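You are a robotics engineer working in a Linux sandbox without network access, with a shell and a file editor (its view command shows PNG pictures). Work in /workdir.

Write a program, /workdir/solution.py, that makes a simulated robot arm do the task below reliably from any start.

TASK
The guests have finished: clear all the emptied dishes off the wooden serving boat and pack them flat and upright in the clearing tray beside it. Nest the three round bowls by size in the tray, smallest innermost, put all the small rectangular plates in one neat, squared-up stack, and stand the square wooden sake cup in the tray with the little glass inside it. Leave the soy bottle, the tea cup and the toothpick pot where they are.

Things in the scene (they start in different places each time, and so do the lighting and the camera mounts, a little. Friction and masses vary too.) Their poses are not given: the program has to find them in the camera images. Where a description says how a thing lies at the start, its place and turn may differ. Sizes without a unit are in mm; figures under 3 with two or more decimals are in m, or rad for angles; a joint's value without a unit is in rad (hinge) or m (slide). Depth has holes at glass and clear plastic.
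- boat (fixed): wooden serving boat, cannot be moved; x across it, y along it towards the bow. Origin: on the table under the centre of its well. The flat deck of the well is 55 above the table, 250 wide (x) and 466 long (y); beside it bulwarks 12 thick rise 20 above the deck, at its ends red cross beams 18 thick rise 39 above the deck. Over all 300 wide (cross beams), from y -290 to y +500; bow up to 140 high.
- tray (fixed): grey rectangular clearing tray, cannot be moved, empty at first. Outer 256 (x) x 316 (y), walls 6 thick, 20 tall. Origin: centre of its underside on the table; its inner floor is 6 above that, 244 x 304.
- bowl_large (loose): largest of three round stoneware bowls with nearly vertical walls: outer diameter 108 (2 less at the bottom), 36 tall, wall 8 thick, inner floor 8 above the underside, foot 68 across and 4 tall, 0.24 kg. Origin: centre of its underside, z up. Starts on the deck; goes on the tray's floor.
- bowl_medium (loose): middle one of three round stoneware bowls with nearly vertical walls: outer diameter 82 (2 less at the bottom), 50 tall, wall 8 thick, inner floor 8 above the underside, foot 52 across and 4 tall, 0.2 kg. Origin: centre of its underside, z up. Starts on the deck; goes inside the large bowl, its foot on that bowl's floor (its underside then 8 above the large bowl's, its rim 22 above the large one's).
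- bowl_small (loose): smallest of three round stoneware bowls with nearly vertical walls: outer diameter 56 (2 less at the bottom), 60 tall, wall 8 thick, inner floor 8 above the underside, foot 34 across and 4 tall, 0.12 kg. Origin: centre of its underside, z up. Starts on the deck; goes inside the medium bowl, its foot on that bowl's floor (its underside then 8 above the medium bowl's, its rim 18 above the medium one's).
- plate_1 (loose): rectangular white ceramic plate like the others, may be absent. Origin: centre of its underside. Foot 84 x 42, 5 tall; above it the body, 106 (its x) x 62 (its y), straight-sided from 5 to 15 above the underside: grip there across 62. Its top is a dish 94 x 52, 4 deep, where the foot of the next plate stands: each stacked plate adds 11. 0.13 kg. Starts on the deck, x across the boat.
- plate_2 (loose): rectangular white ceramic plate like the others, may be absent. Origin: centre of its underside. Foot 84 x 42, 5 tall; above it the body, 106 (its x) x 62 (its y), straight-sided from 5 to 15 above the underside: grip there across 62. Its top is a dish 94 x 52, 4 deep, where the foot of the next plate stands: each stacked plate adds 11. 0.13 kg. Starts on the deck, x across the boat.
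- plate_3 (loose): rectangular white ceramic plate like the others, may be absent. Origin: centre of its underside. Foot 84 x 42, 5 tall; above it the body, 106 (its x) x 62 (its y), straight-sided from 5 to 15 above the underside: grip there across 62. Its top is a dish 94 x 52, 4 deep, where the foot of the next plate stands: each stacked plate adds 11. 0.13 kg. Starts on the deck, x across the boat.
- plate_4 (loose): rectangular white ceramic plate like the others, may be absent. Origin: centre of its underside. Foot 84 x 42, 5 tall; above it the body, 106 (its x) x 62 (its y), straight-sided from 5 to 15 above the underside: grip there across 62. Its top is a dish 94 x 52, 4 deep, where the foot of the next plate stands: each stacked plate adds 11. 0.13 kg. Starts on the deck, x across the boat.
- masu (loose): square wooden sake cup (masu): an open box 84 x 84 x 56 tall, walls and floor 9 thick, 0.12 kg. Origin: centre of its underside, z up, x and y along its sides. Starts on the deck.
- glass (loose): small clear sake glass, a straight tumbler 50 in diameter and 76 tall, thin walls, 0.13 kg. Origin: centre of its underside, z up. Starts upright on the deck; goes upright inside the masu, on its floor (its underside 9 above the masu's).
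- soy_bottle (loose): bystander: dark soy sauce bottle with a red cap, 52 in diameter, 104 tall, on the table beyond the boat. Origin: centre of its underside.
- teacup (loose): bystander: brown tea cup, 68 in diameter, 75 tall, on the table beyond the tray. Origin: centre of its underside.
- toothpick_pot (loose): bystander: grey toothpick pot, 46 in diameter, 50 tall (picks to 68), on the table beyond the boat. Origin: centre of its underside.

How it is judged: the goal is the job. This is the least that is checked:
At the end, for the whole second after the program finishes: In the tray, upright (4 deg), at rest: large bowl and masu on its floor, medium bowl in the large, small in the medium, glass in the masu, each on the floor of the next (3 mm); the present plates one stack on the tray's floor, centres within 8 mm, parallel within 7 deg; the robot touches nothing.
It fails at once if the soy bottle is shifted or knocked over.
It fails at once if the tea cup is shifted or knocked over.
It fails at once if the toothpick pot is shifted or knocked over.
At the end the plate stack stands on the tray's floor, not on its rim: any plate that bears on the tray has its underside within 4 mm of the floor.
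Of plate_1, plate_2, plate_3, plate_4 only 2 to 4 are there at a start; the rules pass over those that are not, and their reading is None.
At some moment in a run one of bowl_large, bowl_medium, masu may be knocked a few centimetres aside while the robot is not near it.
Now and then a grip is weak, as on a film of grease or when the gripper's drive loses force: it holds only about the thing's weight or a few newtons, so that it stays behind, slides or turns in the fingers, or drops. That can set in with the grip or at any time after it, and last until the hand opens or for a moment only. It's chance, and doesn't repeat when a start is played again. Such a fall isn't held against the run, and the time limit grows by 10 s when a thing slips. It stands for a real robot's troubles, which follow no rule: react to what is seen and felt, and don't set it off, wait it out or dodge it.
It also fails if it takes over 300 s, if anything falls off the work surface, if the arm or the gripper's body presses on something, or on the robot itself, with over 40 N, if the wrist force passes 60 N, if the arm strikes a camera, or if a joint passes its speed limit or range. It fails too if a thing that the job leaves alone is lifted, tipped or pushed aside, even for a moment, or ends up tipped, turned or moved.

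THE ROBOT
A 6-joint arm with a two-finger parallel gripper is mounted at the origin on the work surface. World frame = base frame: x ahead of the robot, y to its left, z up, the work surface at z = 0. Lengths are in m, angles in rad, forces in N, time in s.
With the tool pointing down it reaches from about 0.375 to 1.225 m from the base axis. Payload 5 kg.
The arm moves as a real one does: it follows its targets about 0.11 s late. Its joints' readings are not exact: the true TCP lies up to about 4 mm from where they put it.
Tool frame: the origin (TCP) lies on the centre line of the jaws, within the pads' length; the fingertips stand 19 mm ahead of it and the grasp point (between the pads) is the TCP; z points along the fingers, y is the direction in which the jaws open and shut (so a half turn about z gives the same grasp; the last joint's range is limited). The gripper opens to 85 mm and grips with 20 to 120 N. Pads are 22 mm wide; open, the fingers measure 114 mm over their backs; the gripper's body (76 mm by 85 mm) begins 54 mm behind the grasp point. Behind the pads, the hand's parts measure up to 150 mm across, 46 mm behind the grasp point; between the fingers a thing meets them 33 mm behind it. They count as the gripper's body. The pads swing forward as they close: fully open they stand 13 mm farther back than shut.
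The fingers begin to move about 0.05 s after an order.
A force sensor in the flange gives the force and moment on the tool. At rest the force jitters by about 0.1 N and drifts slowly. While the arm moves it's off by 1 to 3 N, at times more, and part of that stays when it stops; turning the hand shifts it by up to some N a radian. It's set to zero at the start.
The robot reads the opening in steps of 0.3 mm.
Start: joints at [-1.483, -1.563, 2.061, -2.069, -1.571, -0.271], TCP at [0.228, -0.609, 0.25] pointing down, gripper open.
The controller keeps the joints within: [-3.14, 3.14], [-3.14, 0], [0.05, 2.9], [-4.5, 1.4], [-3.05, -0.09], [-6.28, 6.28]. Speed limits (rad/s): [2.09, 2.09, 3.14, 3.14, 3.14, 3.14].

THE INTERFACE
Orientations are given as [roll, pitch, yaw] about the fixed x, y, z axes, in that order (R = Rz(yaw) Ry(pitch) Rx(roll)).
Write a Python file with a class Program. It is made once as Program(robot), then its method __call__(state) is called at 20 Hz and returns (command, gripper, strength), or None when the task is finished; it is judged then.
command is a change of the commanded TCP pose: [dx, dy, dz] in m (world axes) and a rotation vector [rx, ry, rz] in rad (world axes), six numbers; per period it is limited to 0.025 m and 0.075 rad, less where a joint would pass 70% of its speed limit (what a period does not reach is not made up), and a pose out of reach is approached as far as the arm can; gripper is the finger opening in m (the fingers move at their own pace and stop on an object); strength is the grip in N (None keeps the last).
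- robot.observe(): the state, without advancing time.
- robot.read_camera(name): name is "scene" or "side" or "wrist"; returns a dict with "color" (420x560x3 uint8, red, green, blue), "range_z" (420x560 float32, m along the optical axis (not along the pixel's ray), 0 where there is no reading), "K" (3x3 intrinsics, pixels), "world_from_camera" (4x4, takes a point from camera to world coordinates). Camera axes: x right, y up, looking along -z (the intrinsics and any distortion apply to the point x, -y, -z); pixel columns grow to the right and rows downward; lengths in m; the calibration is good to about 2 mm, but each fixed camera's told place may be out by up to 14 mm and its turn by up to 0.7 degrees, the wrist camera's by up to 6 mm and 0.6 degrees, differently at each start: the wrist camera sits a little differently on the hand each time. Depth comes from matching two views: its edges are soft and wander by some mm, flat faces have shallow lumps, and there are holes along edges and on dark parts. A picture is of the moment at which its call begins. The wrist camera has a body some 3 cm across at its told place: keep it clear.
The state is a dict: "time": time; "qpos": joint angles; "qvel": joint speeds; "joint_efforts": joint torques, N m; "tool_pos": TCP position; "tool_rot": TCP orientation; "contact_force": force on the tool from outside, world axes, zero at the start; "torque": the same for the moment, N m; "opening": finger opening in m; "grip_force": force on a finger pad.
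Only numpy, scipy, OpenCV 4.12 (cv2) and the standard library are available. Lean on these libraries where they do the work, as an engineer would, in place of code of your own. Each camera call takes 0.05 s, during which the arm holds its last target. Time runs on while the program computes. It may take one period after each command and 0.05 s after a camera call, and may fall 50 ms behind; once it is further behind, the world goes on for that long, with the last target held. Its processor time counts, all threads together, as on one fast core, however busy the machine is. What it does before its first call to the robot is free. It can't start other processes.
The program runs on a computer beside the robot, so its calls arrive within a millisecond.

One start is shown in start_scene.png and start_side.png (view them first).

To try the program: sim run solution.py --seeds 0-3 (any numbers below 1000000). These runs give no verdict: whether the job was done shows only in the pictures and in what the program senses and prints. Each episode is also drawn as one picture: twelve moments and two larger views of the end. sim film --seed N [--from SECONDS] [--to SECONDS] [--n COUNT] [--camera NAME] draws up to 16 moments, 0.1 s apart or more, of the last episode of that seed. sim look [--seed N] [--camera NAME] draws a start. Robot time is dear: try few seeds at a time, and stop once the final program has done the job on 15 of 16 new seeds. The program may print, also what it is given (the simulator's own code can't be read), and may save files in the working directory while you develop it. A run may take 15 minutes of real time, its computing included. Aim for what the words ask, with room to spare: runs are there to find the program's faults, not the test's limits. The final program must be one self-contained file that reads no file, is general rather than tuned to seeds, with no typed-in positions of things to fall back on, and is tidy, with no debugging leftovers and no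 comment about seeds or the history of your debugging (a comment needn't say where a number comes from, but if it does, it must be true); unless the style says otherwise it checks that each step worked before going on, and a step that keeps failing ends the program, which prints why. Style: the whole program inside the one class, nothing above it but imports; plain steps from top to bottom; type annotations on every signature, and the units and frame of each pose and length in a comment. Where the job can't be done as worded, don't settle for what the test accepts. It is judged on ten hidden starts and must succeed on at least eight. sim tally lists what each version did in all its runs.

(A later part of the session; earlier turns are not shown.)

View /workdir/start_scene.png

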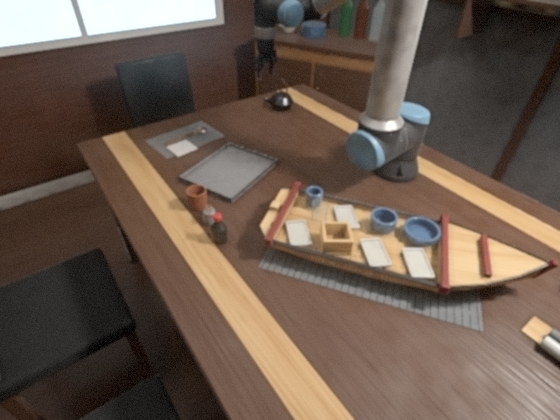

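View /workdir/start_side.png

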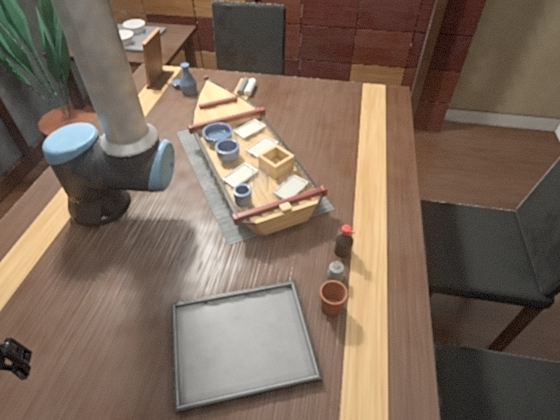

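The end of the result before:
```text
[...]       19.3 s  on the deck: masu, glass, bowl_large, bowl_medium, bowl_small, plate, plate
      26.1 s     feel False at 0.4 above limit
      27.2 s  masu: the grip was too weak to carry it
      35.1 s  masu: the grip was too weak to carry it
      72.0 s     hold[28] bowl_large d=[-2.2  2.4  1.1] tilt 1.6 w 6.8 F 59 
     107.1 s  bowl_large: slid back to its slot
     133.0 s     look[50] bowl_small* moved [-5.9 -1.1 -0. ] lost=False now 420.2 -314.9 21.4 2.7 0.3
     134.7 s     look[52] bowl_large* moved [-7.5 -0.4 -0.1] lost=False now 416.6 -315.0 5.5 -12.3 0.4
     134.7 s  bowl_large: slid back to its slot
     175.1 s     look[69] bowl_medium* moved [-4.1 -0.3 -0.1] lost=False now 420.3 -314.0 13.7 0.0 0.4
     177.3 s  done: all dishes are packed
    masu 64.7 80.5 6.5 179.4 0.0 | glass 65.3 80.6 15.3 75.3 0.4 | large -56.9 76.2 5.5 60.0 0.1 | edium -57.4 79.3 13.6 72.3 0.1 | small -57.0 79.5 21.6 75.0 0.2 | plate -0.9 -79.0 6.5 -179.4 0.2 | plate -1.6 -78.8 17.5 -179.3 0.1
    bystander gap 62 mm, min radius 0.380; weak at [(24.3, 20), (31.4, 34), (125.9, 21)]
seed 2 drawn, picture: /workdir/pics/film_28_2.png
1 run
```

```bash
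cd /workdir; awk 'length>120{print FILENAME": "FNR": "length}' solution.py; wc -l solution.py; sed -n 1,440p solution.py
```

```bash
cd /workdir; sed -n 440,880p solution.py
```

```text
solution.py: 174: 124
solution.py: 179: 126
solution.py: 439: 126
solution.py: 772: 121
solution.py: 800: 121
solution.py: 807: 131
1291 solution.py
from dataclasses import dataclass
from itertools import product
from typing import Any, Generator, NamedTuple

import cv2
import numpy as np
from scipy.ndimage import gaussian_filter1d
from scipy.optimize import least_squares
from scipy.spatial import cKDTree
from scipy.spatial.transform import Rotation


class Program:
    """Clears the dishes off the serving boat and packs them in the tray.

    Lengths are in m, angles in rad, forces in N, times in s. A pose is a 4x4 matrix. Poses
    and points are in the world frame unless a comment names another. A thing's own frame
    has its origin in the centre of its underside, z up. Methods that return Steps move the
    robot: they yield one command a period.
    """

    Steps = Generator[np.ndarray, None, Any]

    class Shape(NamedTuple):
        """An open vessel on a foot; m, in its own frame."""
        half: tuple[float, float]  # outer half sizes in x and y
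        height: float
        wall: tuple[float, float]  # wall thickness in x and y
        floor: float  # inner floor above the underside
        foot: tuple[float, float, float]  # half sizes in x and y, height
        turns: int  # like positions in a full turn about z; 0 if round
        grip_depth: float = 0.0  # fingertips below the rim when it is held

    class View(NamedTuple):
        """One depth picture."""
        depth: np.ndarray  # m along the optical axis, 0 in holes
        intrinsics: np.ndarray  # pixels
        camera: np.ndarray  # pose; x right, y down, z ahead
        points: np.ndarray  # m, world; without soft edges and without the hand

    class Grasp(NamedTuple):
        """A way to take hold of a thing."""
        tool: np.ndarray  # pose of the tool
        width: float  # m, of the thing between the pads
        opening: float  # m, on the way in
        cost: float  # no unit; the lower the better

    @dataclass(eq=False)
    class Thing:
        """A dish and what is known of it."""
        kind: str
        pose: np.ndarray  # where it was last seen
        lost: bool = False
        failures: int = 0

    SHAPES = {
        "boat": Shape((0.137, 0.251), 0.075, (0.012, 0.018), 0.055, (0.1, 0.2, 0.0), 2),
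        "tray": Shape((0.128, 0.158), 0.020, (0.006, 0.006), 0.006, (0.1, 0.1, 0.0), 2),
        "masu": Shape((0.042, 0.042), 0.056, (0.009, 0.009), 0.009, (0.04, 0.04, 0.0), 4, 0.024),
        "glass": Shape((0.025, 0.025), 0.076, (0.003, 0.003), 0.007, (0.018, 0.018, 0.004), 0, 0.022),
        "bowl_large": Shape((0.054, 0.054), 0.036, (0.008, 0.008), 0.008, (0.034, 0.034, 0.004), 0, 0.021),
        "bowl_medium": Shape((0.041, 0.041), 0.050, (0.008, 0.008), 0.008, (0.026, 0.026, 0.004), 0, 0.017),
        "bowl_small": Shape((0.028, 0.028), 0.060, (0.008, 0.008), 0.008, (0.017, 0.017, 0.004), 0, 0.014),
        "plate": Shape((0.053, 0.031), 0.015, (0.006, 0.005), 0.011, (0.042, 0.021, 0.005), 2, 0.009),
    }
    # Tall things go first, which makes room for the hand beside the low plates.
    ORDER = ("masu", "glass", "bowl_large", "bowl_medium", "bowl_small", "plate")
    GOES_IN = {"glass": "masu", "bowl_medium": "bowl_large", "bowl_small": "bowl_medium"}
    # Packing plan: x, y in m in the tray's frame, whose y points away from the robot.
    SLOTS = {"bowl_large": (-0.055, 0.080), "masu": (0.065, 0.080), "plate": (0.0, -0.080)}

    GLASS_PROFILE = ((0.019, 0.0017), (0.0236, 0.003), (0.0246, 0.0757))  # m: radius, height, as the camera sees it
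    BEAM_HEIGHT = 0.094  # m, top of the boat's cross beams in its frame

    PERIOD = 0.05  # s
    FULL_OPENING = 0.085  # m
    RELEASE = 0.012  # m by which the fingers open to let go
    STRENGTH = 60.0  # N
    CREEP = 0.004  # m/s, slow enough for this stiff arm to touch gently
    MAX_SLANT = 1.0  # rad, of the tool from pointing down
    NEAREST_REACH = 0.38  # m from the base axis
    DOWN = np.diag([1.0, -1.0, -1.0, 1.0])  # pose of a tool that points down
    GRIP_GAVE = "the grip gave way"
    MAX_FAILURES = 8  # for each dish

    def __init__(self, robot: Any) -> None:
        self.robot = robot
        self.skins = {kind: self.sample_skin(kind) for kind in self.SHAPES}
        self.steps = self.clear_the_boat()
        self.state: dict[str, Any] = {}
        self.command = np.eye(4)  # commanded pose of the tool
        self.opening = self.FULL_OPENING  # m, commanded
        self.hand_eye = np.eye(4)  # correction of the wrist camera's told pose, tool frame
        self.boat = np.eye(4)  # pose
        self.tray = np.eye(4)  # pose
        self.scenery = np.zeros((0, 3))  # m, world: points on all that is not a dish
        self.strays = np.zeros((0, 3))  # m, world: points in the last close look that no known dish explains
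        self.things: list[Program.Thing] = []
        self.stack: list[Program.Thing] = []  # plates stacked in the tray, lowest first
        self.held: Program.Thing | None = None
        self.in_hand = np.eye(4)  # pose of the held thing, tool frame
        self.held_width = 0.0  # m, opening at which it was gripped

    def __call__(self, state: dict[str, Any]) -> tuple[np.ndarray, float, float] | None:
        self.state = state
        try:
            return next(self.steps), self.opening, self.STRENGTH
        except StopIteration:
            self.say("done: all dishes are packed")
        except RuntimeError as reason:
            self.say(f"giving up: {reason}")
        return None

    def say(self, text: str) -> None:
        print(f"{self.state['time']:6.1f} s  {text}")

    # ------------------------------------------------------------------ the job

    def clear_the_boat(self) -> Steps:
        self.command = self.tool()
        self.find_boat_and_tray()
        yield from self.calibrate_on_tray()
        yield from self.survey_deck()
        while self.unpacked():
            knocked = [thing for thing in (self.named("masu"), self.named("bowl_large")) if self.off_slot(thing)]
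            if knocked:
                thing = knocked[0]
                trouble = yield from self.slide_home(thing)
                self.say(f"{thing.kind}: {trouble or 'slid back to its slot'}")
            else:
                thing = self.next_thing()
                trouble = yield from self.transfer(thing)
                self.say(f"{thing.kind}: {trouble or 'packed'}")
            thing.failures += bool(trouble)
            if thing.failures >= self.MAX_FAILURES:
                raise RuntimeError(f"{thing.kind} failed {thing.failures} times, last: {trouble}")
            if not self.unpacked():
                self.note_dishes((yield from self.view_deck(0.0, 0.36)))
                yield from self.inspect_tray()

    def transfer(self, thing: Thing) -> Steps:
        """Brings one dish to its place. Returns what went wrong, or None."""
        if thing.lost:
            yield from self.search(thing)
            return "not found" if thing.lost else "found again"
        trouble = yield from self.pick(thing)
        if trouble:
            return trouble
        if self.toppled(self.DOWN @ self.in_hand):
            yield from self.put_aside(thing)
            return "had toppled and was turned up"
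        trouble = yield from self.place(thing)
        if trouble:
            return trouble
        yield from self.look_at(thing)
        if thing.kind == "plate" and self.seated(thing):
            self.stack.append(thing)
        return None if self.packed(thing) else "not seated in its place"

    def find_boat_and_tray(self) -> None:
        """Rough poses of boat and tray, and all that stands around them, from the fixed cameras."""
        views = [self.levelled(self.capture(name)) for name in ("scene", "side")]
        for kind in ("boat", "tray"):
            matches = [self.match(view.points, kind, 0.0, 0.007) for view in views]
            score, pose = max(matches, key=lambda match: match[0])
            if score < 0.4:
                raise RuntimeError(f"the fixed cameras do not show the {kind}")
            if pose[:2, 1] @ pose[:2, 3] < 0:
                pose = pose @ self.pose(yaw=np.pi)
            setattr(self, kind, pose)
        for view in views:
            self.note_scenery(view, 0.03, 0.05)
        # These cameras place things only roughly, so what they saw is made wider.
        self.scenery = self.thinned(np.vstack([self.scenery + (x, y, 0) for x, y in product((-0.007, 0.007), repeat=2)]), 1)

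    def note_scenery(self, view: View, height: float, margin: float) -> None:
        """Remembers what stands over the height (m, world z) and beyond the margin (m) of boat and tray."""
        points = view.points[(view.points[:, 2] > height) & (np.hypot(*view.points[:, :2].T) > 0.32)]
        points = points[~self.over(points, "boat", self.boat, margin) & ~self.over(points, "tray", self.tray, margin + 0.005)]
        self.scenery = np.vstack([self.scenery, self.thinned(points, 2)])

    def calibrate_on_tray(self) -> Steps:
        """Corrects the wrist camera's pose: by views of the tray, and by a touch of its floor."""
        centre = self.tray[:2, 3]
        yaw = self.yaw(self.tray)
        yaw -= np.pi * np.round((yaw - self.yaw(self.command)) / np.pi)
        tools, seen = [], []  # poses of the tool, and of the tray in the tool's frame
        for turn, height in ((0.0, 0.30), (np.pi / 2, 0.30), (np.pi, 0.24)):
            yield from self.travel(self.pose((*centre, height), yaw + turn) @ self.DOWN)
            view = self.capture("wrist")
            if not tools:
                self.tray = self.refind_fixture(view, "tray", self.tray)
            self.tray = self.fit(view.points, "tray", self.tray, (0.012, 0.005))
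            if self.agreement(view, "tray", self.tray)[0] < 0.8:
                raise RuntimeError("the wrist camera does not show the tray")
            self.note_scenery(view, 0.03, 0.05)
            tools.append(self.tool())
            seen.append(np.linalg.inv(self.tool()) @ self.tray)
        corners = np.array([(x, y, 0.0) for x in (-0.1, 0.1) for y in (-0.1, 0.1)])  # m, tray frame

        def disagreement(change: np.ndarray) -> np.ndarray:
            spots = np.array([self.apply(tool @ self.nudge(change) @ tray, corners)
                              for tool, tray in zip(tools, seen)])
            return np.r_[(spots - spots.mean(0)).ravel(), 0.05 * change[:3], 0.03 * change[3:]]

        self.hand_eye = self.nudge(least_squares(disagreement, np.zeros(6)).x)
        self.tray = tools[-1] @ self.hand_eye @ seen[-1]

        floor = self.apply(self.tray, np.array([0.0, 0.0, self.SHAPES["tray"].floor]))
        touch = self.pose(floor + (0, 0, self.tip(self.opening)), yaw + np.pi) @ self.DOWN
        # The camera and the joints each tell the floor's height to some mm: creep past both.
        low, high = sorted((0.0, -self.tray[2, 3]))  # m above the touch that the camera expects
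        yield from self.move(self.raised(touch, high + 0.006), 0.25)
        if not (yield from self.feel(self.raised(touch, low - 0.006))):
            raise RuntimeError("the fingertips did not find the tray's floor")
        error = self.state["tool_pos"][2] - touch[2, 3]  # m by which the camera sees things too low
        self.hand_eye = self.pose((0, 0, -error)) @ self.hand_eye
        self.tray = self.raised(self.tray, error)
        yield from self.move(self.raised(touch, 0.10), 0.3)

    def survey_deck(self) -> Steps:
        """Finds the boat exactly and lists the dishes, from views along the deck."""
        for along, height in ((0.0, 0.36), (0.11, 0.28), (-0.11, 0.28)):
            view = yield from self.view_deck(along, height)
            if along == 0:
                self.boat = self.refind_fixture(view, "boat", self.boat)
            self.note_scenery(view, 0.015, 0.0)
            self.note_dishes(view)
        self.say("on the deck: " + ", ".join(thing.kind for thing in self.things))
        # One of each must be there: what was not seen standing is searched for in its turn.
        deck = self.raised(self.boat, self.SHAPES["boat"].floor)
        self.things += [self.Thing(kind, deck, lost=True) for kind in self.ORDER if not self.named(kind)]

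    def view_deck(self, along: float, height: float) -> Steps:
        """Returns a view from the height (m, boat z) over a point along the deck (m, boat y)."""
        yaw = self.yaw(self.boat) + (0 if self.boat[:2, 0] @ self.boat[:2, 3] > 0 else np.pi)
        above = self.pose(self.apply(self.boat, np.array([0, along, height])), yaw)
        yield from self.travel(above @ self.pose((-0.03, 0, 0)) @ self.DOWN)
        return self.look()

    def note_dishes(self, view: View) -> None:
        """Lists the dishes that stand on the deck in the view and are not yet known."""
        points = view.points[self.over(view.points, "boat", self.boat, -0.012)]
        for kind in self.ORDER:
            while kind == "plate" or not self.named(kind):
                pose = self.detect(view, points, kind, [self.boat[2, 3] + self.SHAPES["boat"].floor])
                if pose is None or any(np.linalg.norm(thing.pose[:3, 3] - pose[:3, 3]) < 0.04 for thing in self.things):
                    break
                self.things.append(self.Thing(kind, pose))

    def inspect_tray(self) -> Steps:
        """Looks once more at all that is packed, as it may have been knocked since."""
        for thing in [thing for thing in self.things if self.packed(thing) and thing not in self.stack[:-1]]:
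            yield from self.look_at(thing)

    def pick(self, thing: Thing) -> Steps:
        """Takes the thing and lifts it clear. Returns what went wrong, or None."""
        trouble = yield from self.take(thing)
        if trouble:
            return trouble
        origin, gripped = thing.pose, self.in_hand
        yield from self.move(self.raised(self.command, 0.03), 0.12)
        self.look()
        if not self.held:
            yield from self.let_go()
            return "it stayed behind or slipped out on lifting"
        slid = self.in_hand[2, 3] - gripped[2, 3] > 0.4 * self.SHAPES[thing.kind].grip_depth
        if (slid or self.state["grip_force"] < self.STRENGTH / 2) and self.tilt(origin) < 0.05:
            yield from self.lower(origin, 0.004)
            if not self.held:
                return "the grip was too weak to carry it"
        return None

    def take(self, thing: Thing) -> Steps:
        """Measures the thing and closes the fingers on it. Returns what went wrong, or None."""
        for _ in range(3):
            expected, grasp = thing.pose, self.best_grasp(thing, thing.pose)[0]
            yield from self.look_at(thing, self.yaw(grasp.tool if grasp else self.command))
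            if thing.lost:
                yield from self.search(thing)
                if thing.lost:
                    return "not found"
            elif np.linalg.norm(thing.pose[:3, 3] - expected[:3, 3]) < 0.015:
                break
        grasp, room = self.best_grasp(thing, thing.pose)
        if room < 0.001 and thing.kind == "plate" and (yield from self.drag_clear(thing)):
            return "had to be dragged clear first"
        if room < 0.0005:
            return "no room for the fingers"
        self.opening, expected = grasp.opening, thing.pose
        if self.tilt(thing.pose) < 0.05:
            before = grasp.tool @ self.pose((0, 0, -self.SHAPES[thing.kind].grip_depth - 0.012))
            yield from self.travel(before, thing)
            self.look()
            if thing.lost or np.linalg.norm(thing.pose[:3, 3] - expected[:3, 3]) > 0.004:
                return "it moved as the hand came near"
        else:
            before = grasp.tool @ self.pose((0, 0, -0.045))
            yield from self.travel(before)
        if (yield from self.move(grasp.tool, 0.05 if self.tilt(thing.pose) < 0.05 else 0.02, limit=6.0)):
            yield from self.move(before, 0.1)
            return "the fingers met something on the way in"
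        yield from self.set_fingers(0.0)
        if abs(self.state["opening"] - grasp.width) > 0.006:
            yield from self.set_fingers(grasp.opening)
            yield from self.move(before, 0.1)
            return "the fingers closed to the wrong width"
        self.held, self.held_width = thing, self.state["opening"]
        self.in_hand = np.linalg.inv(self.tool()) @ thing.pose
        return None

    def drag_clear(self, plate: Thing) -> Steps:
        """Pulls a hemmed-in plate by its rim, the shut fingers in its dish. Returns whether it found a way."""
        shape, pose = self.SHAPES["plate"], self.upright(plate.pose)
        points = self.near(self.obstacles(plate), pose[:3, 3], 0.2)
        points = points[points[:, 2] > pose[2, 3] + 0.007]
        options = []  # cost, poses of the tool at start and end, pose of the plate after it
        for yaw in np.arange(4) * np.pi / 2:
            start = pose @ self.pose((0, 0, shape.floor + self.tip(0.0)), yaw) @ self.DOWN
            for axis, side, length in product((0, 1), (1, -1), (0.015, 0.03, 0.05)):
                way = side * pose[:3, axis]
                after = self.pose(length * way) @ pose
                fingers = 0.008 if abs(way @ start[:3, 1]) > 0.5 else 0.011  # m, their half size along the way
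                end = self.pose((length + shape.half[axis] - shape.wall[axis] - fingers) * way) @ start
                blocked = self.over(points, "plate", after, 0.0) & ~self.over(points, "plate", pose, 0.002)
                if not blocked.any() and min(self.hand_distance(points, tool, 0.0).min(initial=1.0)
                                             for tool in (start, end)) > 0.002:
                    options.append((20 * length + self.effort(start), start, end, after))
        if not options or self.tilt(plate.pose) > 0.05:
            return False
        _, start, end, after = min(options, key=lambda option: option[0] + self.crowding(
            self.best_grasp(plate, option[3])[1]))
        self.opening = 0.0
        yield from self.travel(self.raised(start, 0.012), plate)
        yield from self.move(self.raised(start, 0.0025), 0.04, limit=6.0)
        yield from self.feel(self.raised(start, -0.002))
        height = self.command[2, 3] - start[2, 3] + 0.0008  # m, to skim the dish's floor
        yield from self.move(self.raised(start, height), 0.02)
        yield from self.move(self.raised(end, height), 0.025, limit=8.0)
        plate.pose = after
        yield from self.move(self.raised(self.command, 0.03), 0.15)
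        return True

    def place(self, thing: Thing) -> Steps:
        """Carries the held thing to its place and sets it down. Returns what went wrong, or None."""
        base = self.base_of(thing)
        for _ in range(2):
            # Stop short of the place, where the camera sees past the held thing.
            tool = self.best_place(thing)[0] @ np.linalg.inv(self.in_hand)
            yield from self.travel(self.raised(tool, 0.04) @ self.pose((-0.06, 0, 0)), stay_clear=True)
            if self.held:
                self.look(base)
            if self.held and base and base.lost:
                yield from self.search(base)
            if not self.held:
                yield from self.let_go()
                return "dropped on the way"
            goal, room = self.best_place(thing)
            if room < 0.002 or (base and not self.packed(base)):
                break
            trouble = yield from self.set_down(goal, 0.003, base)
            if not self.held:
                return trouble
            self.say(f"{thing.kind}: {trouble}")
        yield from self.put_aside(thing)
        yield from self.inspect_tray()
        return "its place was not free"

    def put_aside(self, thing: Thing) -> Steps:
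        """Sets the held thing down on a free spot of the deck or the tray.

        It is stood upright if the grasp allows. Otherwise it is laid on its side, where there
        is room for the slanted grasp that will stand it up.
        """
        hands = [np.linalg.inv(self.in_hand)]  # poses of the tool that need room, frame of the thing
        if self.tilt(self.DOWN @ self.in_hand) < self.MAX_SLANT:
            rest, headings, yaws = np.eye(4), (0.0,), np.linspace(0, 2 * np.pi, 24, endpoint=False)
        else:
            rest = self.pitched(np.pi / 2) @ self.pose(yaw=-np.arctan2(self.in_hand[2, 1], self.in_hand[2, 0]))
            headings, yaws = (0.0, 1.3, -1.3), np.zeros(1)  # rad, of its mouth from straight away from the base
            mouth = self.pose((self.SHAPES[thing.kind].height - 0.01, 0, 0), np.pi)
            hands.append(np.linalg.inv(rest) @ mouth @ self.DOWN @ self.pitched(0.8))
        rest = self.raised(rest, -self.apply(rest, self.skins[thing.kind][0])[:, 2].min())
        spots = []
        for kind, pose in (("boat", self.boat), ("tray", self.tray)):
            shape = self.SHAPES[kind]
            for x, y, heading in product(*(np.arange(0.06 - half, half - 0.05, 0.03) for half in shape.half), headings):
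                spot = self.apply(pose, np.array([x, y, shape.floor]))
                near_others = sum(max(0.0, 0.14 - np.linalg.norm(other.pose[:2, 3] - spot[:2]))
                                  for other in self.things if other is not thing)
                spots.append((self.pose(spot, np.arctan2(spot[1], spot[0]) + heading) @ rest,
                              10 * np.linalg.norm(spot[:2] - self.command[:2, 3]) + 40 * near_others))
        goal, room = self.best_spot(spots, yaws, hands, None)
        if room > 0.002:
            yield from self.set_down(goal, 0.006)
        if self.held:
            raise RuntimeError(f"there is nowhere to put {thing.kind} down")

    def set_down(self, goal: np.ndarray, doubt: float, base: Thing | None = None) -> Steps:
        """Brings the held thing over the goal pose, on the base if given, and lowers it within the doubt (m)."""
        yield from self.travel(self.raised(goal @ np.linalg.inv(self.in_hand), 0.012), stay_clear=True)
        expected = base and base.pose
        self.look()
        if self.held and base and (base.lost or np.linalg.norm(base.pose[:3, 3] - expected[:3, 3]) > 0.003):
            return "its place has moved"
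        return (yield from self.lower(goal, doubt))

    def lower(self, goal: np.ndarray, doubt: float) -> Steps:
        """Lowers the held thing to the goal pose and lets go once it stands.

        The doubt (m) is how far from the goal's height it may touch. Returns what went wrong, or None.
        """
        if self.held and self.held.kind == "glass":
            doubt += 0.005  # its outline tells its height in the hand poorly
        start = self.command[2, 3]  # m, world z
        while self.held:
            tool = goal @ np.linalg.inv(self.in_hand)
            above = self.raised(tool, self.command[2, 3] - tool[2, 3])
            trouble = yield from self.move(above, 0.05)
            if not trouble and above[2, 3] > tool[2, 3] + doubt:
                trouble = yield from self.move(self.raised(tool, doubt), 0.07, limit=6.0)
            if trouble == self.GRIP_GAVE:
                self.look()
                continue
            if not trouble:
                yield from self.feel(self.raised(tool, -doubt))
            if trouble or self.state["tool_pos"][2] - tool[2, 3] > doubt:
                yield from self.move(self.raised(tool, max(start - tool[2, 3], 0.02)), 0.1)
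                return "it met something on the way down"
            self.held.pose, self.held = goal, None
            yield from self.let_go()
            return None
        yield from self.let_go()
        return "it slipped out above its place"

    def slide_home(self, vessel: Thing) -> Steps:
        """Slides a knocked vessel back to its slot, by the innermost dish in it. Returns trouble or None."""
        nest = [vessel]
        while inner := next((thing for thing in self.things if self.base_of(thing) is nest[-1] and self.packed(thing)), None):
            nest.append(inner)
```

```text
            nest.append(inner)
        trouble = yield from self.take(nest[-1])
        if trouble:
            return trouble
        # Each dish crosses the gap to the next before it pushes it along.
        gaps = [self.SHAPES[outer.kind].half[0] - self.SHAPES[outer.kind].wall[0] - self.SHAPES[inner.kind].half[0]
                for outer, inner in zip(nest, nest[1:])]  # m
        slot = self.slot(vessel)[:3, 3]
        way = (slot - vessel.pose[:3, 3]) * (1, 1, 0)
        way /= np.linalg.norm(way)
        shift = (slot - nest[-1].pose[:3, 3]) * (1, 1, 0) + sum(gaps) * way + (0, 0, 0.002)
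        start = self.command
        yield from self.move(self.raised(start, 0.002), 0.02)
        yield from self.move(self.pose(shift) @ start, 0.04, limit=10.0)
        yield from self.move(self.pose(-sum(gaps[-1:]) * way) @ self.command, 0.02, limit=10.0)
        yield from self.feel(self.raised(self.command, -0.003))
        for thing in nest:
            thing.pose = self.pose((self.command[:3, 3] - start[:3, 3]) * (1, 1, 0)) @ thing.pose
        self.held = None
        yield from self.let_go()
        for thing in reversed(nest):
            yield from self.look_at(thing)
        return "still off its slot" if self.off_slot(vessel) else None

    def let_go(self) -> Steps:
        """Opens the fingers a little wider than what they held and draws them back."""
        yield from self.set_fingers(self.held_width + self.RELEASE)
        yield from self.move(self.command @ self.pose((0, 0, -0.035)), 0.15)

    def search(self, thing: Thing) -> Steps:
        """Looks from ever higher up for a thing that is not where it was expected."""
        for height, turn in ((0.20, 0.0), (0.30, np.pi / 2), (0.45, np.pi / 2)):
            above = self.pose((*thing.pose[:2, 3], height), self.yaw(self.command) + turn)
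            yield from self.travel(above @ self.pose((-0.03, 0, 0)) @ self.DOWN, stay_clear=True)
            view = self.look()
            if thing.lost:
                self.refind(view, thing, 0.5)
            if thing.lost and (pose := self.detect_fallen(view, thing)) is not None:
                thing.pose, thing.lost = pose, False
            if not thing.lost:
                return

    # ------------------------------------------------------------------ what goes where

    def named(self, kind: str) -> Thing | None:
        return next((thing for thing in self.things if thing.kind == kind), None)

    def base_of(self, thing: Thing) -> Thing | None:
        """The dish that the thing goes in or on; None for the tray's floor."""
        if thing.kind == "plate":
            below = self.stack[:self.stack.index(thing)] if thing in self.stack else self.stack
            return below[-1] if below else None
        return self.named(self.GOES_IN.get(thing.kind, ""))

    def seated(self, thing: Thing) -> bool:
        """Whether the thing stands upright on the floor of what it goes in."""
        base = self.base_of(thing)
        kind, pose = (base.kind, base.pose) if base else ("tray", self.tray)
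        relative = np.linalg.inv(pose) @ thing.pose  # pose in the frame of what it goes in
        if thing.lost or self.tilt(thing.pose) > 0.05 or abs(relative[2, 3] - self.SHAPES[kind].floor) > 0.003:
            return False
        if base and kind == "plate":
            return np.hypot(*relative[:2, 3]) < 0.004 and abs(np.sin(self.yaw(relative))) < 0.05
        return bool(self.over(thing.pose[:3, 3], kind, pose, -0.025))

    def packed(self, thing: Thing) -> bool:
        if thing.kind == "plate":
            return thing in self.stack
        base = self.base_of(thing)
        return self.seated(thing) and (base is None or self.packed(base))

    def unpacked(self) -> list[Thing]:
        while self.stack and not self.seated(self.stack[-1]):
            self.stack.pop()
        return [thing for thing in self.things if not self.packed(thing)]

    def next_thing(self) -> Thing:
        """The first dish whose place is ready and which the fingers can get at; strays come first."""
        ready = [thing for thing in self.unpacked() if not self.base_of(thing) or self.packed(self.base_of(thing))]
        ready.sort(key=lambda thing: (not thing.lost, self.ORDER.index(thing.kind),
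                                      np.linalg.norm(thing.pose[:2, 3] - self.tray[:2, 3])))
        rooms = []
        for thing in ready:
            rooms.append(self.best_grasp(thing, thing.pose)[1])
            if thing.lost or rooms[-1] > 0.003:
                return thing
        return ready[int(np.argmax(rooms))]

    def grasps(self, kind: str, pose: np.ndarray) -> list[Grasp]:
        """All ways to take a dish at the pose: across it or by its wall; at a slant if it has toppled."""
        shape, toppled = self.SHAPES[kind], self.toppled(pose)
        if self.tilt(pose) < 0.05:
            pose = self.upright(pose)
        elif not shape.turns:
            pose = pose @ self.pose(yaw=np.arctan2(pose[2, 1], pose[2, 0]))  # its y axis level
        holds = []  # m: offset along the tool's y in the thing's frame, width; cost
        if 2 * shape.half[1] < 0.07:
            holds.append((0.0, 2 * shape.half[1], 0.0))
        if shape.wall[1] > 0.007:
            cost = 3.0 if holds else 0.0
            holds += [(side * (shape.half[1] - shape.wall[1] / 2), shape.wall[1], cost) for side in (1, -1)]
        shifts = {"plate": (0.0, 0.012, -0.012, 0.024, -0.024), "masu": (0.0, 0.01, -0.01)}.get(kind, (0.0,))
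        grasps = []
        for yaw, (offset, width, cost), shift in product(self.yaws(shape), holds, shifts):
            # Pitch (rad) of the fingers from the thing's axis, depth (m) of the TCP below its rim, cost.
            slants = [(0.0, shape.grip_depth - self.tip(width), 0.0)]
            if toppled:
                slants += [(side * pitch, depth, extra) for side in (1, -1) for pitch, depth, extra in (
                    (0.8, 0.010, 0.0), (0.8, 0.004, 1.0), (0.6, 0.008, 1.0),
                    (np.pi / 2, shape.height / 2, 8.0), (2.35, shape.height - 0.008, 8.0))]
            for pitch, depth, extra in slants:
                tool = pose @ self.pose(yaw=yaw) @ self.pose((shift, offset, shape.height - depth)) @ self.DOWN
                tool = tool @ self.pitched(pitch)
                if self.tilt(tool @ self.DOWN) < self.MAX_SLANT and (not toppled or abs(tool[2, 1]) < 0.3):
                    total = cost + extra + 150 * abs(shift) + self.effort(tool) + 10 * abs(tool[2, 1]) * toppled
                    grasps += [self.Grasp(tool, width, width + 0.017, total),
                               self.Grasp(tool, width, width + 0.010, total + 2.0)]
        return grasps

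    def best_grasp(self, thing: Thing, pose: np.ndarray) -> tuple[Grasp | None, float]:
        """The cheapest grasp of the thing at the pose with ample room around the hand, and that room in m."""
        skin = self.apply(pose, self.skins[thing.kind][0])
        ground = skin[:, 2].min()  # m, world z
        points = self.near(self.obstacles(thing), pose[:3, 3], 0.22 if self.toppled(pose) else 0.13)
        points = points[points[:, 2] > ground + 0.007]
        best, best_room, best_cost = None, 0.0, np.inf
        for grasp in sorted(self.grasps(thing.kind, pose), key=lambda grasp: grasp.cost):
            if grasp.cost >= best_cost:
                break
            room = self.hand_distance(points, grasp.tool, grasp.opening).min(initial=1.0)
            if self.tilt(pose) > 0.05:
                lowest = self.apply(grasp.tool, self.hand_points(grasp.width))[:, 2].min()
                room = min(room, lowest - ground, self.hand_distance(skin, grasp.tool, grasp.opening).min() + 0.002)
            cost = grasp.cost + self.crowding(room)
            if cost < best_cost:
                best, best_room, best_cost = grasp, room, cost
        return best, best_room

    def slot(self, thing: Thing) -> np.ndarray:
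        """The pose on the tray's floor that is meant for the thing."""
        return self.upright(self.tray @ self.pose((*self.SLOTS[thing.kind], self.SHAPES["tray"].floor)))

    def off_slot(self, vessel: Thing) -> bool:
        """Whether the vessel stands in the tray, but so far from its slot as to be in the way."""
        return self.packed(vessel) and np.linalg.norm(vessel.pose[:2, 3] - self.slot(vessel)[:2, 3]) > 0.025

    def best_place(self, thing: Thing) -> tuple[np.ndarray, float]:
        """The pose in which to pack the held thing, and the room around it and the hand in m."""
        base = self.base_of(thing)
        if base:
            spot = self.raised(base.pose, self.SHAPES[base.kind].floor)
            if thing.kind == "plate" and np.linalg.norm(self.stack[0].pose[:2, 3] - spot[:2, 3]) < 0.003:
                # Line up with the lowest plate, so that small errors do not add up.
                spot = self.raised(self.stack[0].pose, spot[2, 3] - self.stack[0].pose[2, 3])
            spots = [(self.upright(spot), 0.0)]
        else:
            spots = [(self.slot(thing) @ self.pose((x, y, 0)), 200 * np.hypot(x, y))
                     for x, y in product(np.linspace(-0.014, 0.014, 5), repeat=2)]
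        return self.best_spot(spots, self.yaws(self.SHAPES[thing.kind]), [np.linalg.inv(self.in_hand)], base)

    def best_spot(self, spots: list[tuple[np.ndarray, float]], yaws: np.ndarray, hands: list[np.ndarray],
                  base: Thing | None) -> tuple[np.ndarray, float]:
        """Of the spots (pose, cost) and the yaws (rad) on them, the best pose for the held thing.

        Also returns the room (m) around it and around the hands (tool poses in the thing's frame).
        """
        kind, obstacles, opening = self.held.kind, self.obstacles(base), self.held_width + self.RELEASE
        best, best_room, best_cost = None, 0.0, np.inf
        for spot, detour in sorted(spots, key=lambda spot: spot[1]):
            if detour >= best_cost:
                break
            ground = self.apply(spot, self.skins[kind][0])[:, 2].min()  # m, world z
            points = self.near(obstacles, spot[:3, 3], 0.25)
            points = points[points[:, 2] > ground + 0.007]
            own_room = 1.0 if base else self.distance(self.apply(np.linalg.inv(spot), points), kind).min(initial=1.0)
            least_cost = detour + self.crowding(own_room)
            goals = [spot @ self.pose(yaw=yaw) for yaw in yaws] if least_cost < best_cost else []
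            efforts = [sum(self.effort(goal @ hand) for hand in hands) for goal in goals]
            for effort, goal in sorted(zip(efforts, goals), key=lambda pair: pair[0]):
                if least_cost + effort >= best_cost:
                    break
                hand_room = min(self.hand_distance(points, goal @ hand, opening).min(initial=1.0) for hand in hands)
                cost = least_cost + effort + self.crowding(hand_room)
                if cost < best_cost:
                    best, best_room, best_cost = goal, min(own_room, hand_room), cost
        return best, best_room

    def effort(self, tool: np.ndarray) -> float:
        """Cost of a tool pose: the turn to reach it, and how cramped the arm is there or just short of it."""
        short = tool[:2, 3] - 0.06 * tool[:2, 0]
        radius = min(np.hypot(*tool[:2, 3]), np.hypot(*short))
        # A hand that leans towards the base folds the arm and lowers its wrist.
        inward = max(0.0, tool[:2, 2] @ tool[:2, 3] / np.hypot(*tool[:2, 3]) - 0.05)
        return (0.5 * abs(self.turn_to(tool)) + 100 * max(0.0, self.NEAREST_REACH + 0.01 + 0.27 * inward - radius)
                + 50 * max(0.0, inward - 0.25))

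    @staticmethod
    def crowding(room: float) -> float:
        """Cost of having only so much room (m)."""
        return 500 * max(0.0, 0.010 - room) + 4000 * max(0.0, 0.003 - room)

    def obstacles(self, *leave_out: Thing | None) -> np.ndarray:
        """Points (m, world) on all that the hand could meet."""
        parts = [self.scenery, self.strays]
        for kind, pose in (("boat", self.boat), ("tray", self.tray)):
            parts.append(self.apply(pose, self.skins[kind][0]))
        parts += [self.apply(thing.pose, self.skins[thing.kind][0]) for thing in self.things
                  if thing not in leave_out and thing is not self.held]
        return np.vstack(parts)

    # ------------------------------------------------------------------ seeing

    def capture(self, name: str) -> View:
        picture = self.robot.read_camera(name)
        depth, intrinsics = cv2.medianBlur(picture["range_z"], 3), picture["K"]
        camera = picture["world_from_camera"] @ self.DOWN
        tool = self.tool()
        if name == "wrist":
            camera = tool @ self.hand_eye @ np.linalg.inv(tool) @ camera
        # Soft edges show as surfaces that run almost along the line of sight.
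        slope = cv2.magnitude(cv2.Sobel(depth, -1, 1, 0, ksize=5), cv2.Sobel(depth, -1, 0, 1, ksize=5)) / 128
        rows, columns = np.nonzero(slope * intrinsics[0, 0] < 2.5 * depth)
        ranges = depth[rows, columns]
        rays = np.c_[(columns - intrinsics[0, 2]) / intrinsics[0, 0], (rows - intrinsics[1, 2]) / intrinsics[1, 1],
                     np.ones(len(rows))]
        points = self.apply(camera, rays * ranges[:, None])
        if name == "wrist":
            keep = ranges > 0.19
            keep[~keep] = self.hand_distance(points[~keep], tool, self.state["opening"]) > 0.003
        else:
            keep = (abs(points[:, 2] - 0.08) < 0.12) & (np.hypot(*points[:, :2].T) < 1.15) & (points[:, 0] > 0)
        return self.View(depth, intrinsics, camera, points[keep])

    @staticmethod
    def levelled(view: View) -> View:
        """The view with its points' heights taken from the table as it appears in it."""
        table = view.points[::20][abs(view.points[::20, 2]) < 0.03]
        plane = least_squares(lambda p: table[:, :2] @ p[:2] + p[2] - table[:, 2], np.zeros(3),
                              loss="cauchy", f_scale=0.003).x
        points = view.points.copy()
        points[:, 2] -= points[:, :2] @ plane[:2] + plane[2]
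        return view._replace(points=points)

    def look_at(self, thing: Thing, yaw: float | None = None) -> Steps:
        """Measures the thing from straight above, the empty hand turned to the yaw (rad, world)."""
        shape, self.opening = self.SHAPES[thing.kind], self.FULL_OPENING
        middle = self.apply(thing.pose, np.array([0, 0, shape.height / 2]))
        above = self.pose(middle + (0, 0, shape.height / 2 + 0.12), self.yaw(self.command) if yaw is None else yaw)
        yield from self.travel(above @ self.pose((-0.04, 0, 0)) @ self.DOWN, stay_clear=True)
        self.look(thing)

    def look(self, subject: Thing | None = None) -> View:
        """Takes a wrist picture. Measures the subject and the held thing, and any other dish that has moved."""
        view = self.capture("wrist")
        if self.held:
            self.check_hold(view)
        for thing in self.things:
            if thing is self.held or thing in self.stack[:-1]:
                continue
            share, visible = self.agreement(view, thing.kind, thing.pose)
            if thing is not subject and (visible < 0.4 or (share > 0.7 and not thing.lost)):
                continue
            points = self.unexplained(self.near(view.points, thing.pose[:3, 3], 0.1), thing)
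            pose = self.refine(view, points, thing.kind, thing.pose)
            if pose is None:
                self.refind(view, thing, 0.14)
            elif not self.held or thing.lost or np.linalg.norm(pose[:3, 3] - thing.pose[:3, 3]) > 0.0025:
                # Past a held thing the view is poorer than the last one, so only a real shift counts.
                thing.pose, thing.lost = pose, False
        points = view.points[::2]
        points = points[self.over(points, "boat", self.boat, -0.024) | self.over(points, "tray", self.tray, -0.012)]
        self.strays = self.thinned(self.unexplained(points, None, 0.008), 8) if self.things else points[:0]
        return view

    def check_hold(self, view: View) -> None:
        """Measures how the held thing sits in the fingers, or notes that it is gone."""
        thing, tool = self.held, self.tool()
        thing.pose = tool @ self.in_hand
        points = self.unexplained(self.near(view.points, thing.pose[:3, 3], 0.1), thing)
        pinched = self.state["opening"] > self.held_width - 0.005 and self.state["grip_force"] > 1.0
        for slide in (0.0, 0.008, 0.016) if pinched else ():  # m along the fingers
            start = tool @ self.pose((0, 0, slide)) @ self.in_hand
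            pose = self.refine(view, points, thing.kind, start, resting=False)
            if pose is not None:
                thing.pose, self.in_hand = pose, np.linalg.inv(tool) @ pose
                return
        self.held, thing.lost = None, True

    def refind(self, view: View, thing: Thing, radius: float) -> None:
        """Seeks the thing within the radius (m) of where it was, and marks it lost if it is not there."""
        floor = self.tray[2, 3] + self.SHAPES["tray"].floor
        levels = [self.boat[2, 3] + self.SHAPES["boat"].floor, floor]
        if base := self.base_of(thing):
            levels.append(base.pose[2, 3] + self.SHAPES[base.kind].floor)
        levels.sort(key=lambda level: abs(level - thing.pose[2, 3]))
        pose = self.detect(view, self.near(view.points, thing.pose[:3, 3], radius), thing.kind, levels, thing)
        thing.lost = pose is None
        if pose is not None:
            thing.pose = pose

    def refind_fixture(self, view: View, kind: str, rough: np.ndarray) -> np.ndarray:
        """The pose of the boat or the tray, the same way round as its rough pose."""
        points = view.points[self.over(view.points, kind, rough, 0.06)]
        floor = np.percentile(points[self.over(points, kind, rough, -0.04), 2], 20)  # m, world z
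        score, pose = self.match(points, kind, floor - self.SHAPES[kind].floor, 0.006)
        if score < 0.4:
            raise RuntimeError(f"the wrist camera does not show the {kind}")
        pose = self.fit(points, kind, pose, (0.012, 0.005))
        return pose if pose[:3, 0] @ rough[:3, 0] > 0 else pose @ self.pose(yaw=np.pi)

    def detect(self, view: View, points: np.ndarray, kind: str, levels: list[float],
               thing: Thing | None = None) -> np.ndarray | None:
        """The pose of a dish of the kind that stands at one of the levels (m, world z), or None."""
        points = self.unexplained(points, thing)
        for level in levels:
            if kind == "glass":
                starts = [self.glass_start(view, outline, level) for outline in self.holes(view)]
            elif len(points):
                score, start = self.match(points, kind, level, 0.004)
                starts = [start] if score > 0.4 else []
            else:
                starts = []
            for start in starts:
                pose = self.refine(view, points, kind, start)
                if pose is not None:
                    return pose
        return None

    def detect_fallen(self, view: View, thing: Thing) -> np.ndarray | None:
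        """The pose of a dish that may lean, lie on its side or be upside down; None if it is not in view."""
        kind, shape = thing.kind, self.SHAPES[thing.kind]
        spins = (0.0, 0.8, 1.6, 2.4) if kind == "plate" else (0.0, 0.8) if kind == "masu" else (0.0,)
        leans = [(0.0, 0.0), (0.0, np.pi), *product(np.arange(6) * np.pi / 3, (0.5, 1.57)[:1 if kind == "plate" else 2])]
        turns = [self.pose(yaw=heading) @ self.pitched(lean) @ self.pose(yaw=spin)
                 for (heading, lean), spin in product(leans, spins)]
        if kind == "glass":
            return self.detect_fallen_glass(view, turns)
        for blob in self.blobs(view, thing):
            sample, fits = blob[::len(blob) // 400 + 1], []
            for turn in turns:
                skin = self.apply(turn, self.skins[kind][0])
                shift = (blob.min(0) + blob.max(0) - skin.min(0) - skin.max(0)) / 2
                start = self.pose((*shift[:2], blob[:, 2].max() - skin[:, 2].max())) @ turn
                pose = self.fit(sample, kind, start, (0.03,))
                gaps = abs(self.distance(self.apply(np.linalg.inv(pose), sample), kind))
                fits.append(((gaps < 0.002).mean() * self.agreement(view, kind, pose)[0], pose))
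            # A fit may have latched on to the wrong side of a wall, so it is also tried from beside.
            best = [pose for score, pose in sorted(fits, key=lambda fit: -fit[0])[:2] if score > 0.4]
            for start, (x, y) in product(best, ((0, 0), (0.004, 0), (-0.004, 0), (0, 0.004), (0, -0.004))):
                if (pose := self.refine(view, blob, kind, self.pose((x, y, 0)) @ start)) is not None:
                    return pose
        return None

    def detect_fallen_glass(self, view: View, turns: list[np.ndarray]) -> np.ndarray | None:
        """The glass's pose that best explains a large hole, starting from each of the turns."""
        shape, fits = self.SHAPES["glass"], []
        for outline in self.holes(view):
            around = self.surroundings(view, outline)
            middle = self.glass_start(view, outline, around)
            for turn in turns:
                start = self.pose((*middle[:2, 3], around + shape.half[0])) @ turn @ self.pose((0, 0, -shape.height / 2))
                fits.append(self.fit_glass(view, start, True))
        return min(fits, key=lambda fit: fit[1], default=(None, 0.0))[0]

    @staticmethod
    def surroundings(view: View, outline: np.ndarray) -> float:
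        """The height (m, world z) of the surface around a hole's outline (pixels)."""
        ring = np.clip(outline.mean(0) + 1.15 * (outline - outline.mean(0)), 0, np.subtract(view.depth.shape[::-1], 1)).astype(int)
        rays = np.linalg.solve(view.intrinsics, np.c_[ring, np.ones(len(ring))].T).T
        ranges = view.depth[ring[:, 1], ring[:, 0]]
        heights = (rays * ranges[:, None]) @ view.camera[2, :3] + view.camera[2, 3]
        return max(0.0, np.percentile(heights, 30))

    def blobs(self, view: View, thing: Thing) -> list[np.ndarray]:
        """Clumps of points (m, world) that nothing known explains, the two nearest to the thing."""
        points = self.unexplained(self.near(view.points, thing.pose[:3, 3], 0.4), thing, 0.005)
        for kind, pose in (("boat", self.boat), ("tray", self.tray)):
            points = points[self.distance(self.apply(np.linalg.inv(pose), points), kind) > 0.005]
        points = points[np.isinf(cKDTree(self.scenery).query(points, distance_upper_bound=0.007)[0])]
        if len(points) < 300:
            return []
        cells = ((points[:, :2] - points[:, :2].min(0)) / 0.004).astype(int)
        counts = np.zeros(cells.max(0) + 1)
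        np.add.at(counts, tuple(cells.T), 1)
        filled = cv2.morphologyEx((counts > 2).astype(np.uint8), cv2.MORPH_CLOSE, np.ones((3, 3), np.uint8))
        labels = cv2.connectedComponents(filled)[1][tuple(cells.T)]
        blobs = [points[labels == label] for label in range(1, labels.max() + 1)]
        blobs = [blob for blob in blobs if len(blob) > 300 and np.ptp(blob[:, :2], axis=0).min() > 0.03]
        return sorted(blobs, key=lambda blob: np.linalg.norm(blob.mean(0)[:2] - thing.pose[:2, 3]))[:2]

    def unexplained(self, points: np.ndarray, thing: Thing | None, margin: float = 0.003) -> np.ndarray:
        """The points (m, world) beyond the margin (m) from table, deck, tray and known dishes but the thing."""
        for kind, pose in (("boat", self.boat), ("tray", self.tray)):
            floor = pose[2, 3] + self.SHAPES[kind].floor
            points = points[~(self.over(points, kind, pose, 0.0) & (points[:, 2] < floor + margin + 0.001))]
        points = points[points[:, 2] > self.tray[2, 3] + margin + 0.002]
        for other in self.things:
            if other is not thing and not other.lost:
                keep = (abs(points[:, 0] - other.pose[0, 3]) > 0.1) | (abs(points[:, 1] - other.pose[1, 3]) > 0.1)
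                keep[~keep] = self.distance(self.apply(np.linalg.inv(other.pose), points[~keep]), other.kind) > margin
                points = points[keep]
        return points

    def refine(self, view: View, points: np.ndarray, kind: str, start: np.ndarray,
               resting: bool = True) -> np.ndarray | None:
        """The pose near the start pose that fits the picture, or None if the picture denies it."""
        if kind == "glass":
            starts = [start]
            if resting and self.toppled(start):
                starts.append(start @ self.pose((0, 0, self.SHAPES[kind].height)) @ self.pitched(np.pi))  # ends swapped
            return min((self.fit_glass(view, pose, resting) for pose in starts), key=lambda fit: fit[1])[0]
        pose = self.fit(points, kind, start, (0.010, 0.004))
        share, visible = self.agreement(view, kind, pose)
        support = (abs(self.distance(self.apply(np.linalg.inv(pose), points), kind)) < 0.002).sum()
        return pose if share > 0.85 and visible > 0.12 and support > 150 else None

    def match(self, points: np.ndarray, kind: str, level: float, slack: float) -> tuple[float, np.ndarray]:
        """Score and pose of the best match of the upright shape, its underside at the level (m, world z).

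        Heights within the slack (m) count as equal.
        """
        shape = self.SHAPES[kind]
        cell = max(0.002, max(shape.half) / 32)  # m
        corner = points[:, :2].min(0) - 0.03
        heights = self.height_map(points, corner, points[:, :2].max(0) + 0.03, cell) - level
        rim = (abs(heights - shape.height) < slack).astype(np.float32)
        if kind == "boat":
            rim[abs(heights - self.BEAM_HEIGHT) < slack] = 1
        floor = (abs(heights - shape.floor) < slack).astype(np.float32)
        reach = int(np.hypot(*shape.half) / cell) + 5
        grid = np.mgrid[-reach:reach + 1, -reach:reach + 1, 0:1].reshape(3, -1).T * cell
        best = (-np.inf, np.eye(4))
        for yaw in np.arange(0, 2 * np.pi / shape.turns, 0.06) if shape.turns else [0.0]:
            local = self.apply(self.pose(yaw=-yaw), grid)
            outer = self.outline(local, shape.half, shape.turns).reshape(2 * reach + 1, -1)
            inner = self.outline(local, np.subtract(shape.half, shape.wall), shape.turns).reshape(outer.shape)
            ring, moat, inside = (outer < 0) & (inner > 0), abs(outer - 3 * cell) < cell, inner < -cell
            scores = (cv2.filter2D(rim, -1, ring / ring.sum() - moat / moat.sum(), borderType=cv2.BORDER_CONSTANT)
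                      + cv2.filter2D(floor, -1, 0.4 * inside / inside.sum(), borderType=cv2.BORDER_CONSTANT))
            _, score, _, (column, row) = cv2.minMaxLoc(scores)
            if score > best[0]:
```

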